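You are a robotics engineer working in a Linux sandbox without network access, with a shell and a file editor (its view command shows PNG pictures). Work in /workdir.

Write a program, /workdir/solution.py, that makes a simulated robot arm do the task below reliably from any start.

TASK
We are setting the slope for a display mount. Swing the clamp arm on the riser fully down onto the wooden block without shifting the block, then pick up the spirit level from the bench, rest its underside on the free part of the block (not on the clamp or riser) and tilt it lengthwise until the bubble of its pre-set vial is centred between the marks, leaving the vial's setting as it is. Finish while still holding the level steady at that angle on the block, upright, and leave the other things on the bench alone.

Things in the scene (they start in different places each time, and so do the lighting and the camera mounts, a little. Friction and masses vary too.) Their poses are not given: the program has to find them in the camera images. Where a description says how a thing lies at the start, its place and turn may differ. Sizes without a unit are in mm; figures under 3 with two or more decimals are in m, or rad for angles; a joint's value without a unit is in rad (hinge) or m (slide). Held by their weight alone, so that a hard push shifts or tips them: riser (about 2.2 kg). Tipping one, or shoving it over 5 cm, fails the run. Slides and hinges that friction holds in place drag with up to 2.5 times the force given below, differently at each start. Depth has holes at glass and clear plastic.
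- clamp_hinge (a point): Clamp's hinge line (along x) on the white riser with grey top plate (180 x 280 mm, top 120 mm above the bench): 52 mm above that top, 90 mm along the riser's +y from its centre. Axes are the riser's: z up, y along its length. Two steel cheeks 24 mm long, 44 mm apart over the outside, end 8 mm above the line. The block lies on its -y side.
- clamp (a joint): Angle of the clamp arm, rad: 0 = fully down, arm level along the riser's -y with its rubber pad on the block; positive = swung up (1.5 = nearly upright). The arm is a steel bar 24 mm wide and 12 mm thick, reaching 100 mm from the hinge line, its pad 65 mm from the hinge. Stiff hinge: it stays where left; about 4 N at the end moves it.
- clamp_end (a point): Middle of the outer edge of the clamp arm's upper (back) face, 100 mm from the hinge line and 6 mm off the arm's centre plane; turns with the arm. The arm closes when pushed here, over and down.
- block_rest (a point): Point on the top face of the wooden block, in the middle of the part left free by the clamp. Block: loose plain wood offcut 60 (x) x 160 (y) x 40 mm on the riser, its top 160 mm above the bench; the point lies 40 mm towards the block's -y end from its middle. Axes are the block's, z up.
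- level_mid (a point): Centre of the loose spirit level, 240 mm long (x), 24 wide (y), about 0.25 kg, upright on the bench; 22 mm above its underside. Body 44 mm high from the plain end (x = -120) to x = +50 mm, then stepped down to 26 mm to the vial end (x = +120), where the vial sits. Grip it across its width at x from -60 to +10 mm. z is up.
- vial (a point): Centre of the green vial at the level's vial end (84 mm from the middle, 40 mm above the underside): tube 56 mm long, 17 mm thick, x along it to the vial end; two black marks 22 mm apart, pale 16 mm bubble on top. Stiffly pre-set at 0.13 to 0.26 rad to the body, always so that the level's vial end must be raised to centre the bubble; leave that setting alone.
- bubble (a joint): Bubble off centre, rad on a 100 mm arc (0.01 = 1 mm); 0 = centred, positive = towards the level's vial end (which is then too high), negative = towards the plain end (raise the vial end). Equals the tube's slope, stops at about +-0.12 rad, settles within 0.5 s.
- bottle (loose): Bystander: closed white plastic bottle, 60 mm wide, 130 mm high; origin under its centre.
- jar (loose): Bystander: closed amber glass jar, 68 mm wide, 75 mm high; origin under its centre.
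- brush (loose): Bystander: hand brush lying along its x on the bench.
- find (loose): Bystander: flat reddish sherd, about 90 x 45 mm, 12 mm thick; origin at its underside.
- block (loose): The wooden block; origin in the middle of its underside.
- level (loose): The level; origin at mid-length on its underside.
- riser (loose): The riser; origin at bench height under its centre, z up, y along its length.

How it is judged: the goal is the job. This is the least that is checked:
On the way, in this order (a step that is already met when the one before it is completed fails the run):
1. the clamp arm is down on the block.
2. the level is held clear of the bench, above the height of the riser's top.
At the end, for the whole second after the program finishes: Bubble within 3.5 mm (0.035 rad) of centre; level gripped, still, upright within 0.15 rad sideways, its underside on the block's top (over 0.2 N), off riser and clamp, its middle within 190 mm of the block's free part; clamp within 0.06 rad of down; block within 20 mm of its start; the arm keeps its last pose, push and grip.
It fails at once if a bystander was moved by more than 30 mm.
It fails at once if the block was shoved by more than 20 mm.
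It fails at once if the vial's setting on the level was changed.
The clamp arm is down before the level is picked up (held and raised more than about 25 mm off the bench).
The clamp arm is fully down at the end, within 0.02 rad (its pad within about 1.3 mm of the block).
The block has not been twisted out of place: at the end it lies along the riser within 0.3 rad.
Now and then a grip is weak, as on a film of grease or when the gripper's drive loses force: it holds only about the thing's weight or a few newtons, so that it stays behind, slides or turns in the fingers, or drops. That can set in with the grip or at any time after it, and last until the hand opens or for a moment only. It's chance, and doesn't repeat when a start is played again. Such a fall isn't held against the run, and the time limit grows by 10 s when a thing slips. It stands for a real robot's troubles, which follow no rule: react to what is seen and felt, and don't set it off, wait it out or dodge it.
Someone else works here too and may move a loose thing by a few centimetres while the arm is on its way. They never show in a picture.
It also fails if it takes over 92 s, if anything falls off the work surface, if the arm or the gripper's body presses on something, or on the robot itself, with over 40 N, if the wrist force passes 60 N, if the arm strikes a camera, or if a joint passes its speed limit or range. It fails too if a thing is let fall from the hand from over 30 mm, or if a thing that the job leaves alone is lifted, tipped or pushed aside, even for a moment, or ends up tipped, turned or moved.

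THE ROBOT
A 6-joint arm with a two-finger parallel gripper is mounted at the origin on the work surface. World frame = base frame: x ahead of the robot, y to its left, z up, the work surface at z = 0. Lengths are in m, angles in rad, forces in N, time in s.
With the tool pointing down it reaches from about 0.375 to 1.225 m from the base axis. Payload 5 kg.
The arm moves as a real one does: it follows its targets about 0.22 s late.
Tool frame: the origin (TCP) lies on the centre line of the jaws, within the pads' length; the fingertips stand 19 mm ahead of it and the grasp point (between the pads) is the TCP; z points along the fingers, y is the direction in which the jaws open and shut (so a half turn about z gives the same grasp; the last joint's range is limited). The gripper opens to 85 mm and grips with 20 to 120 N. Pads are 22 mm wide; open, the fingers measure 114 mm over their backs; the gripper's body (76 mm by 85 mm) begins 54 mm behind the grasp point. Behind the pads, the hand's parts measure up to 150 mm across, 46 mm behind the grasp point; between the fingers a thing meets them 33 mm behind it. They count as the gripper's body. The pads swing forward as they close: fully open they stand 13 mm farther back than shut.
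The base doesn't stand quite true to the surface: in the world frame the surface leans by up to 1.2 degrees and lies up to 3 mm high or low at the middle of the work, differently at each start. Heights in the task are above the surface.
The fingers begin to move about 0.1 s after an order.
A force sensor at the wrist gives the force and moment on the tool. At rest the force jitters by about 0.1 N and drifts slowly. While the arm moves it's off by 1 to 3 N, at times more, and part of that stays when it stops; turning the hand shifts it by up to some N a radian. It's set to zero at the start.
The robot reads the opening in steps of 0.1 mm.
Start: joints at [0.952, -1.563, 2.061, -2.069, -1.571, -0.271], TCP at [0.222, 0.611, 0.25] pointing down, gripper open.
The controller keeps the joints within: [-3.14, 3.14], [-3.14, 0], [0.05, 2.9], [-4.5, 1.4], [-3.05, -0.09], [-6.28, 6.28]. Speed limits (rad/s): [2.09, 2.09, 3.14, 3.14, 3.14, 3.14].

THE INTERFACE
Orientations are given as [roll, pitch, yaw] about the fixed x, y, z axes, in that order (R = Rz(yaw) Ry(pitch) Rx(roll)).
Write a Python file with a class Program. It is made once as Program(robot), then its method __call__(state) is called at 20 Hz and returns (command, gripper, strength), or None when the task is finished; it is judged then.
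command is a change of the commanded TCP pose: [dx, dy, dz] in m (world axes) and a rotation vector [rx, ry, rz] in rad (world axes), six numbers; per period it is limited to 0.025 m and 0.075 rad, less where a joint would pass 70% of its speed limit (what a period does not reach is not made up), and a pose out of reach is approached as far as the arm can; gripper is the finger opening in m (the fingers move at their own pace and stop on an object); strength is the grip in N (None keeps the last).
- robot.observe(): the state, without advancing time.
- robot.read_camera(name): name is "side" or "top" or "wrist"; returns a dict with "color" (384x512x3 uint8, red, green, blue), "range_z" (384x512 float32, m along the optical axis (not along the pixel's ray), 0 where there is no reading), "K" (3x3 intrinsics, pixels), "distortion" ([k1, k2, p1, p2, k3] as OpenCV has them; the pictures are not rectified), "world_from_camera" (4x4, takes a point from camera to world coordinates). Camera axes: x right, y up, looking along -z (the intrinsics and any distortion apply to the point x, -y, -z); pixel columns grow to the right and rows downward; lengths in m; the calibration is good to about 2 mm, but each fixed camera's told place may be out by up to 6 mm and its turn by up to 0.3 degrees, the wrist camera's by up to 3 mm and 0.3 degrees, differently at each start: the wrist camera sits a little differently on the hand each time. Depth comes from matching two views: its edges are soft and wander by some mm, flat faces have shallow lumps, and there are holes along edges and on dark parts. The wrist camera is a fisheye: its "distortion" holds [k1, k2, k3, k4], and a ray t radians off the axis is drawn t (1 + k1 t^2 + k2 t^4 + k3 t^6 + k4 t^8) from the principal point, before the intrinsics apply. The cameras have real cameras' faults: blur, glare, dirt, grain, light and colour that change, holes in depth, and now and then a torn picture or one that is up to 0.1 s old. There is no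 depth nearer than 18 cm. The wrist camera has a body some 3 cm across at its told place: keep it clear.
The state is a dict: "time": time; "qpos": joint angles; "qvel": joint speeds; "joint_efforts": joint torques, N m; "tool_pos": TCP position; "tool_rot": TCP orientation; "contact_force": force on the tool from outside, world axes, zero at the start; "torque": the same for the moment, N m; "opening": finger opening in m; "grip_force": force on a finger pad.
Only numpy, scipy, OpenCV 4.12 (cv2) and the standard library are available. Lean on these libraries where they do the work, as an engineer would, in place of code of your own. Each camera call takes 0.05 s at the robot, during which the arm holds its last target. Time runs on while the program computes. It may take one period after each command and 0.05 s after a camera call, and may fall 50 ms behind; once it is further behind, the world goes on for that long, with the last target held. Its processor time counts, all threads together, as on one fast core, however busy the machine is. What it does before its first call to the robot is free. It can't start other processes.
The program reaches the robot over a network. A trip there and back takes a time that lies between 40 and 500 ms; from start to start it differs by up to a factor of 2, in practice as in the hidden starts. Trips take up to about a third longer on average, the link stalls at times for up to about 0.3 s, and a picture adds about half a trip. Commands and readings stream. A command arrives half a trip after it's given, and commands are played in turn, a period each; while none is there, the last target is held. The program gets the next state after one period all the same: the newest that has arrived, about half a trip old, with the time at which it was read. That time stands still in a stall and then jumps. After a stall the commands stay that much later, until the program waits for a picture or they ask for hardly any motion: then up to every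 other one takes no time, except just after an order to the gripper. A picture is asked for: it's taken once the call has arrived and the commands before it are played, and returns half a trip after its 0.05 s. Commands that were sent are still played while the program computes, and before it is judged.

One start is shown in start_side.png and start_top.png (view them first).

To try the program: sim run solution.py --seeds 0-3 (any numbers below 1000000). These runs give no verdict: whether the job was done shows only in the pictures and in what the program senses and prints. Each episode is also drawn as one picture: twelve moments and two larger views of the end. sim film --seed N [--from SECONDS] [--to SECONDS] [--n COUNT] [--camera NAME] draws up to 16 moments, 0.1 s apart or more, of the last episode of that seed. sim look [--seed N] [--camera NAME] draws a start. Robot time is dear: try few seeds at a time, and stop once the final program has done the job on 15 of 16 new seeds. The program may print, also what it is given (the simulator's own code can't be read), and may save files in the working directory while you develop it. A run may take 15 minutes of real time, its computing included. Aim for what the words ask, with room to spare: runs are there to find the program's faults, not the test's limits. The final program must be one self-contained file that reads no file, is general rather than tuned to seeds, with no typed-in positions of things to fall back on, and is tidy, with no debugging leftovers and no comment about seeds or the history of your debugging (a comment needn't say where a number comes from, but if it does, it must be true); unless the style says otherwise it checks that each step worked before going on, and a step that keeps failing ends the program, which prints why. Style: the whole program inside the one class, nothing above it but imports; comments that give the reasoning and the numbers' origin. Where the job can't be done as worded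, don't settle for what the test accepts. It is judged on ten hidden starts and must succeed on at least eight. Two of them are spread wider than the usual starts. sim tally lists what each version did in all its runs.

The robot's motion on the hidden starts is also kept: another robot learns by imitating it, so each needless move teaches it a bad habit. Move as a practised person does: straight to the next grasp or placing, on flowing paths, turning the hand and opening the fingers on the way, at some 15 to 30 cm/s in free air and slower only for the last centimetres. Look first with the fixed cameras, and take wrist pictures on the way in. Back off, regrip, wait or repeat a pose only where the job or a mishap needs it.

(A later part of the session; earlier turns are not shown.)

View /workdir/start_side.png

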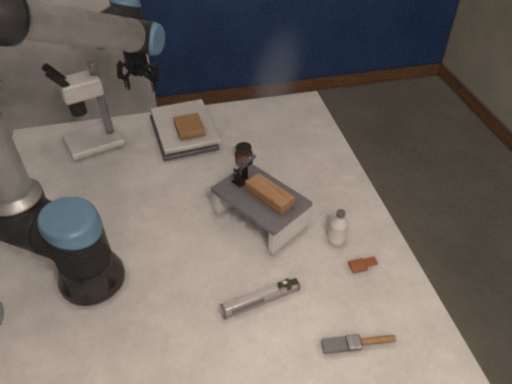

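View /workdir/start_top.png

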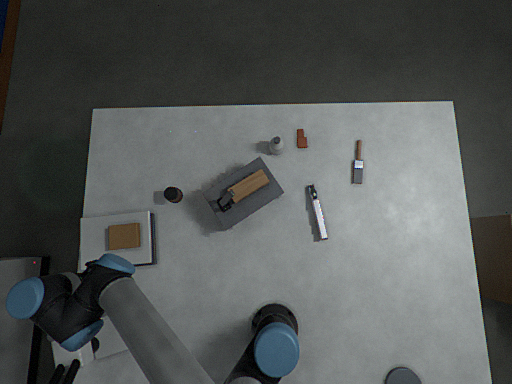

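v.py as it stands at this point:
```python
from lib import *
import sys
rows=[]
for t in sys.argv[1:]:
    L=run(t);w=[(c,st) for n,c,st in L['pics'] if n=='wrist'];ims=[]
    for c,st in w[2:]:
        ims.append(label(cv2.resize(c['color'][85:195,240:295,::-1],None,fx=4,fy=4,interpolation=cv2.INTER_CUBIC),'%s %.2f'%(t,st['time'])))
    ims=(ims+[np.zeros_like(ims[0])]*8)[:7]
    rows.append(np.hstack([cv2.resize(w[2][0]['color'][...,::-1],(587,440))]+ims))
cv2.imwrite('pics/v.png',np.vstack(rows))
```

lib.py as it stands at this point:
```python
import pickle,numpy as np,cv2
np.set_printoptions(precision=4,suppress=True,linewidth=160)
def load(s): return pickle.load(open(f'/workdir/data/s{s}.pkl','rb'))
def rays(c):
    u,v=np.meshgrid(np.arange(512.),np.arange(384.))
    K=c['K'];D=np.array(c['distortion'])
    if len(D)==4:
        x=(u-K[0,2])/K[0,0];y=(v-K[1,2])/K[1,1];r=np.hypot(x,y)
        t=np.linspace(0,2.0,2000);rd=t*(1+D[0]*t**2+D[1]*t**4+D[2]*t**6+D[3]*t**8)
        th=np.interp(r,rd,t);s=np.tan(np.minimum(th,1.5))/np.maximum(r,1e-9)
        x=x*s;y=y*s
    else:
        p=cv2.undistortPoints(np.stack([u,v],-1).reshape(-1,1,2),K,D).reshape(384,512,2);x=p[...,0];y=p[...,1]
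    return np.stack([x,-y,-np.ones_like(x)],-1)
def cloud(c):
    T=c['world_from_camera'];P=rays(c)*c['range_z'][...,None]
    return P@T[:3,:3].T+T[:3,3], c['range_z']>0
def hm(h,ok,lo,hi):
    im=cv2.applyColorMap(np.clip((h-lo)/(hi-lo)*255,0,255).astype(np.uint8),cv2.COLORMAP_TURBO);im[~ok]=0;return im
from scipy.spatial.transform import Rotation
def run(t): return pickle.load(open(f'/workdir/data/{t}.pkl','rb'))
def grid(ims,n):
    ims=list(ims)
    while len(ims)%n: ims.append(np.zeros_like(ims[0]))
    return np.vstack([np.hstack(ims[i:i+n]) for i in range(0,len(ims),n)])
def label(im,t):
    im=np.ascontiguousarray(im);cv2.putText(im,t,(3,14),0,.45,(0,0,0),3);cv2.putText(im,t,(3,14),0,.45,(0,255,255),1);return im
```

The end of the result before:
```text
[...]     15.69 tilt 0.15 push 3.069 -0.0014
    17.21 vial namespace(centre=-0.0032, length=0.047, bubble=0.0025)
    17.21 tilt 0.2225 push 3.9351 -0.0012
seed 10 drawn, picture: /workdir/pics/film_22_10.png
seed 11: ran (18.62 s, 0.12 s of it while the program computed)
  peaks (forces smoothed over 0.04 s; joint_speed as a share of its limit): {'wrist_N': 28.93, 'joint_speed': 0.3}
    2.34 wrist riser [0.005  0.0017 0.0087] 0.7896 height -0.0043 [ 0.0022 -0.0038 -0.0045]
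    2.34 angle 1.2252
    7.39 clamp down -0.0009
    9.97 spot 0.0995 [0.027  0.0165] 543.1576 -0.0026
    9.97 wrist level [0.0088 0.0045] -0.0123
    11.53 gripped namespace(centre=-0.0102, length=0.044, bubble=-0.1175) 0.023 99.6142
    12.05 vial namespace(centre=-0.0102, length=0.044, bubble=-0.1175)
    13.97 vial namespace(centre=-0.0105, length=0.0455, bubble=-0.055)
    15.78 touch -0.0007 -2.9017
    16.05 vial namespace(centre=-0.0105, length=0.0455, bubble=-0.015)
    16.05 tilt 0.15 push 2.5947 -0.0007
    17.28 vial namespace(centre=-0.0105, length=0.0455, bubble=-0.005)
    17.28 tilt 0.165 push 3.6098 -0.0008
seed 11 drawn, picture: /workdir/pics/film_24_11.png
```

```bash
cd /workdir; python3 v.py b_3 b_4 b_5 b_6 b_7; cp pics/v.png pics/v1.png; python3 v.py b_8 b_9 b_10 b_11; cat > st.py <<'E'
from lib import *
import sys
L=run(sys.argv[1]);a,b=float(sys.argv[2]),float(sys.argv[3]);k=int(sys.argv[4]) if len(sys.argv)>4 else 1
for i,(st,pose,sent,out) in enumerate(L['steps']):
    Rt=Rotation.from_euler('xyz',st['tool_rot']).as_matrix()
    if a<st['time']<b and i%k==0: print('%.2f'%st['time'],(pose[:3]*1000).round(1),pose[3:5].round(3),((st['tool_pos']-sent)*1000).round(1),st['contact_force'].round(1),(Rt.T@st['torque']).round(2),round(st['opening'],4),round(st['grip_force'],1))
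E
python3 st.py b_7 11 20 2; python3 - <<'E'
from lib import *
for s in range(12):
    L=run(f'b_{s}');g=np.array([(st['time'],st['grip_force'],st['opening'],out[2]) for st,p,se,out in L['steps']]);i=np.argmax((g[:,1]>60))
    w=g[i:][g[i:,1]<80];print(s,g[i,0],len(w),w[[0,-1]].ravel() if len(w) else '')
E
```

View /workdir/pics/v1.png

View /workdir/pics/v.png

```text
11.15 [ 424.7 -334.8   25. ] [1.292 0.   ] [-0.1  0.   0.5] [-0.2  0.2 -0.1] [-0.   -0.02  0.02] 0.0406 0.0
11.25 [ 424.7 -334.8   25. ] [1.292 0.   ] [-0.  -0.   0.2] [-0.4  0.3  0.1] [ 0.   -0.03  0.  ] 0.0255 0.0
11.72 [ 424.7 -334.8   28.5] [1.292 0.   ] [ 0.3 -0.3 -3.1] [-1.3  1.8 10.1] [0.52 0.51 0.01] 0.023 99.1
11.82 [ 424.7 -334.8   38.8] [1.292 0.   ] [  0.4  -0.1 -13.5] [-1.1  2.  10.2] [0.51 0.49 0.01] 0.023 99.1
11.93 [ 424.7 -334.8   56.1] [1.292 0.   ] [  0.3   0.4 -30.5] [ 0.4  0.2 -2.6] [ 0.03  0.   -0.01] 0.023 98.2
12.03 [ 424.7 -334.8   79.7] [1.292 0.   ] [  0.3   1.  -51.5] [-0.2  0.5 -3.1] [ 0.01 -0.03  0.02] 0.023 98.1
12.35 [ 424.7 -334.8  104.5] [1.292 0.   ] [  0.6   0.5 -45.5] [ 0.1 -0.2 -1.2] [ 0.01 -0.03  0.  ] 0.023 98.1
12.45 [ 424.7 -334.8  129.3] [1.292 0.   ] [  0.6   1.  -64.5] [-0.6 -0.2 -3.1] [ 0.01 -0.01 -0.01] 0.023 98.1
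12.55 [ 424.7 -334.8  154.2] [1.292 0.   ] [  0.6   1.4 -77.6] [-0.7 -0.2 -4.4] [ 0.02 -0.02 -0.  ] 0.023 98.1
12.65 [ 424.7 -334.8  179. ] [1.292 0.   ] [  0.8   1.2 -83.3] [-0.6  1.8 -3.6] [-0.   -0.04 -0.01] 0.023 98.1
12.75 [ 426.2 -331.5  203.3] [1.286 0.001] [ -0.4  -2.5 -85.1] [ 0.2 -0.1 -2.6] [-0.01 -0.02  0.  ] 0.023 98.1
12.85 [ 432.2 -318.4  223.3] [1.263 0.004] [ -6.4 -15.8 -81.3] [-1.5  1.2 -3.1] [ 0.01 -0.02  0.  ] 0.023 98.1
12.95 [ 440.6 -300.   237.7] [1.231 0.009] [-14.6 -34.  -71.6] [-1.6  0.5 -1.4] [ 0.03 -0.1  -0.01] 0.023 98.1
13.05 [ 449.9 -279.5  248.2] [1.196 0.014] [-22.3 -51.2 -58.5] [-1.  -1.3 -2.5] [ 0.04 -0.18 -0.01] 0.023 98.1
13.15 [ 459.7 -258.2  256.2] [1.158 0.02 ] [-28.  -63.6 -46.3] [-1.5 -0.4 -1.6] [ 0.03 -0.2  -0.01] 0.023 98.1
13.25 [ 469.6 -236.3  262.4] [1.12  0.025] [-31.4 -71.1 -36.3] [-0.2  0.6 -1.9] [ 0.01 -0.16 -0.01] 0.023 98.1
13.35 [ 479.7 -214.2  267.4] [1.082 0.031] [-33.4 -75.2 -28.7] [ 1.6 -2.5 -1.2] [ 0.01 -0.13 -0.  ] 0.023 98.0
13.45 [ 489.9 -191.9  271.5] [1.043 0.037] [-34.4 -77.4 -22.9] [ 1.7 -0.9 -2.2] [ 0.01 -0.11 -0.  ] 0.023 98.0
13.55 [ 500.1 -169.5  274.8] [1.004 0.043] [-35.  -78.6 -18.6] [-0.3 -2.  -3.5] [ 0.01 -0.09 -0.02] 0.023 98.0
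13.65 [ 510.3 -147.   277.5] [0.965 0.049] [-35.4 -79.4 -15.3] [-1.2 -2.4 -3.5] [-0.   -0.13  0.01] 0.023 97.9
13.75 [ 520.6 -124.5  279.6] [0.926 0.054] [-35.6 -79.8 -12.8] [ 1.1 -2.  -3. ] [-0.   -0.14  0.01] 0.023 97.9
13.85 [ 530.8 -102.   281.3] [0.887 0.06 ] [-35.7 -80.2 -10.6] [ 0.1 -0.1 -3.4] [ 0.   -0.14 -0.01] 0.023 97.9
13.95 [541.1 -79.4 282.7] [0.848 0.066] [-35.9 -80.4  -8.8] [-1.2 -0.6 -3.3] [ 0.   -0.16 -0.01] 0.023 97.9
14.05 [551.4 -56.8 283.7] [0.808 0.072] [-36.  -80.5  -7.4] [-1.2 -2.  -2.2] [-0.03 -0.18 -0.01] 0.023 97.9
14.15 [561.7 -34.3 284.4] [0.769 0.078] [-36.  -80.7  -6.1] [-0.5 -0.4 -0.4] [-0.03 -0.21  0.01] 0.023 97.9
14.25 [572.  -11.7 284.8] [0.73  0.084] [-36.1 -80.8  -5. ] [-0.9 -2.2 -2.1] [-0.03 -0.23  0.02] 0.023 97.8
14.35 [582.3  10.9 285. ] [0.69  0.089] [-36.1 -80.9  -3.9] [ 0.5 -1.9 -2.8] [-0.02 -0.23 -0.01] 0.023 97.8
14.45 [592.6  33.5 284.8] [0.651 0.095] [-36.2 -80.9  -2.7] [-0.6 -1.3 -4.7] [-0.05 -0.24  0.  ] 0.023 97.8
14.55 [602.9  56.1 284.1] [0.612 0.101] [-36.2 -81.   -1.5] [ 0.5  0.7 -3.6] [-0.03 -0.27 -0.01] 0.023 97.9
14.65 [613.2  78.7 283. ] [0.573 0.107] [-36.2 -81.   -0. ] [-0.8 -1.2 -2.9] [-0.03 -0.28  0.  ] 0.023 97.9
14.75 [623.5 101.2 281.3] [0.533 0.113] [-36.2 -81.    1.7] [-1.4 -1.2 -2.2] [-0.04 -0.27 -0.01] 0.023 98.0
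14.85 [633.7 123.7 278.8] [0.494 0.119] [-36.2 -81.    3.7] [ 1.8 -0.8 -0.9] [-0.04 -0.31 -0.01] 0.023 92.1
14.95 [643.9 146.1 275.5] [0.455 0.124] [-36.1 -80.9   6.2] [ 0.1 -2.2  0.3] [-0.03 -0.33  0.  ] 0.0231 82.6
15.05 [654.  168.3 270.9] [0.417 0.13 ] [-36.  -80.6   9.4] [ 1.  -2.2 -0.5] [-0.04 -0.33 -0.  ] 0.0231 82.4
15.15 [664.  190.1 264.5] [0.379 0.136] [-35.7 -80.   13.7] [ 0.5 -0.8 -2. ] [-0.05 -0.34  0.01] 0.0231 82.4
15.22 [673.6 211.2 255.5] [0.342 0.141] [-38.6 -86.2  20.7] [ 1.7 -1.5 -1.5] [-0.05 -0.36  0.01] 0.0231 82.4
15.35 [681.6 228.7 243.7] [0.312 0.146] [-33.1 -74.1  27.7] [-0.6 -2.6 -1. ] [-0.06 -0.38  0.01] 0.0231 82.4
15.68 [686.5 239.6 230.6] [0.293 0.148] [-13.3 -29.5  23. ] [-0.3 -0.8 -3.3] [ 0.1  -0.27  0.01] 0.0231 82.4
15.78 [688.7 244.3 219. ] [0.285 0.15 ] [-12.6 -27.4  31.5] [ 0.9 -3.1 -1.3] [-0.14 -0.47 -0.  ] 0.0231 82.4
15.88 [689.2 245.4 211.2] [0.283 0.15 ] [ -9.2 -20.5  33.4] [ 0.1 -1.7 -0.6] [-0.09 -0.41  0.  ] 0.0231 82.4
15.97 [689.2 245.5 208.2] [0.282 0.15 ] [ -5.3 -11.8  26.7] [-1.9 -1.1 -1.2] [ 0.   -0.35  0.01] 0.0231 82.4
16.07 [689.2 245.5 208.2] [0.282 0.15 ] [-2.6 -5.7 16.4] [-0.7 -2.2 -2.1] [-0.01 -0.38 -0.01] 0.0231 82.4
16.18 [689.2 245.5 208.2] [0.282 0.15 ] [-1.3 -2.4  8.2] [-0.5 -1.6 -1.8] [-0.04 -0.42  0.  ] 0.0231 82.4
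16.27 [689.2 245.5 208.2] [0.282 0.15 ] [-0.7 -0.9  3.2] [ 0.2 -1.8 -2.9] [-0.05 -0.42  0.01] 0.0231 82.4
16.38 [689.2 245.5 207.7] [0.282 0.15 ] [-0.4 -0.4  1.6] [-0.4 -2.2 -2.1] [-0.06 -0.41  0.02] 0.0231 82.4
16.48 [689.2 245.5 206.9] [0.282 0.15 ] [-0.3 -0.2  1.5] [-0.1 -2.5 -2.2] [-0.05 -0.42  0.01] 0.0231 82.4
16.57 [689.2 245.5 206.1] [0.282 0.15 ] [-0.2 -0.1  2. ] [-0.1 -2.2 -1.6] [-0.06 -0.42 -0.  ] 0.0231 82.4
16.68 [689.2 245.5 205.6] [0.282 0.15 ] [-0.2 -0.1  2. ] [ 0.1 -2.  -1.7] [-0.07 -0.43  0.02] 0.0231 82.4
16.77 [689.2 245.5 205. ] [0.282 0.15 ] [-0.2 -0.1  2. ] [-0.1 -2.2 -2.3] [-0.06 -0.43 -0.01] 0.0231 82.4
16.88 [689.2 245.5 204.3] [0.282 0.15 ] [-0.2 -0.1  2. ] [-0.1 -2.6 -2. ] [-0.08 -0.43  0.  ] 0.0231 82.4
16.98 [689.2 245.5 203.7] [0.282 0.15 ] [-0.2 -0.1  2. ] [-0.3 -2.3 -2.1] [-0.07 -0.43  0.01] 0.0231 82.4
17.07 [689.2 245.5 203.1] [0.282 0.15 ] [-0.2 -0.   2. ] [-0. -2. -2.] [-0.07 -0.43  0.02] 0.0231 82.4
17.18 [689.2 245.5 202.5] [0.282 0.15 ] [-0.2 -0.   2. ] [-0.3 -2.3 -1.6] [-0.05 -0.43  0.02] 0.0231 82.4
17.27 [689.2 245.5 201.8] [0.282 0.15 ] [-0.2 -0.   2. ] [ 0.1 -2.5 -1.8] [-0.05 -0.44  0.01] 0.0231 82.5
17.38 [689.2 245.5 201.2] [0.282 0.15 ] [-0.2 -0.1  2. ] [-0.3 -2.4 -1.2] [-0.07 -0.43  0.  ] 0.0231 82.3
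17.48 [689.2 245.5 200.6] [0.282 0.15 ] [-0.1 -0.1  2. ] [-0.5 -2.7 -1.4] [-0.07 -0.46  0.  ] 0.0231 82.1
17.57 [689.2 245.5 200. ] [0.282 0.15 ] [-0.2 -0.   2. ] [ 0.  -2.3 -1.3] [-0.06 -0.43  0.03] 0.0231 81.9
17.68 [689.2 245.5 199.4] [0.282 0.15 ] [-0.1 -0.1  2. ] [-0.  -2.6 -1.3] [-0.08 -0.45  0.02] 0.0231 81.7
17.77 [689.2 245.5 198.8] [0.282 0.15 ] [-0.2 -0.   2. ] [-0.1 -1.8 -1.6] [-0.07 -0.45  0.01] 0.0231 81.5
17.88 [689.2 245.5 198.2] [0.282 0.15 ] [-0.2 -0.   2. ] [-0.3 -2.2 -1.8] [-0.09 -0.45  0.01] 0.0231 81.3
17.98 [689.2 245.5 197.6] [0.282 0.15 ] [-0.2 -0.1  2. ] [ 0.2 -2.  -1.4] [-0.06 -0.45  0.01] 0.0231 81.1
18.07 [689.2 245.5 196.9] [0.282 0.15 ] [-0.2 -0.   2. ] [-0.1 -2.  -1.2] [-0.06 -0.45  0.  ] 0.0231 80.9
18.18 [689.2 245.5 196.3] [0.282 0.15 ] [-0.2 -0.   2. ] [-0.2 -2.1 -1.4] [-0.07 -0.46  0.01] 0.0231 80.7
18.27 [689.2 245.5 195.7] [0.282 0.15 ] [-0.2 -0.1  2. ] [-0.6 -2.6 -1.3] [-0.08 -0.44  0.01] 0.0231 80.4
18.38 [689.2 245.5 195.1] [0.282 0.15 ] [-0.2 -0.   2. ] [-0.5 -1.9 -1.4] [-0.07 -0.43  0.  ] 0.0231 80.2
18.48 [689.2 245.5 194.5] [0.282 0.15 ] [-0.2 -0.1  2. ] [-0.5 -2.3 -1.3] [-0.07 -0.47  0.01] 0.0231 80.0
18.57 [689.2 245.5 193.9] [0.282 0.15 ] [-0.2 -0.1  2. ] [-0.3 -2.2 -1.5] [-0.06 -0.44  0.02] 0.0231 79.8
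18.68 [689.2 245.5 193.3] [0.282 0.15 ] [-0.2 -0.1  2. ] [-0.  -2.1 -1.5] [-0.07 -0.45  0.01] 0.0231 79.6
18.77 [689.2 245.5 193.3] [0.282 0.15 ] [-0.2 -0.1  1.4] [-0.1 -2.2 -1.5] [-0.08 -0.45  0.02] 0.0231 79.4
18.88 [689.2 245.5 193.3] [0.282 0.15 ] [-0.1 -0.   0.8] [-0.3 -2.2 -1.3] [-0.07 -0.45  0.01] 0.0231 79.2
18.98 [689.2 245.5 193.3] [0.282 0.15 ] [-0.2 -0.   0.2] [-0.3 -2.  -1.6] [-0.07 -0.45  0.  ] 0.0231 79.0
19.07 [689.2 245.5 193.3] [0.282 0.15 ] [-0.2 -0.  -0. ] [-0.3 -2.3 -1.5] [-0.08 -0.44 -0.  ] 0.0231 79.0
19.18 [689.2 245.5 193.3] [0.282 0.15 ] [-0.2 -0.  -0.1] [-0.1 -2.2 -1.6] [-0.07 -0.44 -0.01] 0.0231 78.9
19.27 [689.2 245.5 193.3] [0.282 0.15 ] [-0.1 -0.  -0.2] [-0.2 -2.5 -1.2] [-0.06 -0.43  0.02] 0.0231 78.9
19.38 [689.2 245.5 193.3] [0.282 0.15 ] [-0.1 -0.  -0.2] [-0.1 -2.2 -1.4] [-0.05 -0.45  0.01] 0.0231 78.9
19.48 [689.2 245.5 193.3] [0.282 0.15 ] [-0.2 -0.  -0.2] [-0.1 -2.2 -1.6] [-0.07 -0.44 -0.  ] 0.0231 78.9
19.57 [689.2 245.5 193.3] [0.282 0.15 ] [-0.1 -0.  -0.2] [-0.  -2.2 -1.4] [-0.08 -0.45  0.01] 0.0231 80.6
19.68 [689.2 245.5 193.3] [0.282 0.15 ] [-0.1 -0.  -0.2] [-0.2 -2.  -1.5] [-0.07 -0.43  0.01] 0.0231 80.6
0 11.7083 0 
1 12.2083 0 
2 11.125 0 
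3 13.675 0 
4 10.875 0 
5 12.6833 0 
6 12.2417 0 
7 11.3 20 [ 18.525   79.9485   0.0231 100.      19.475   78.905    0.0231 100.    ]
8 11.325 0 
9 14.4583 0 
10 10.7833 0 
11 11.35 0
```

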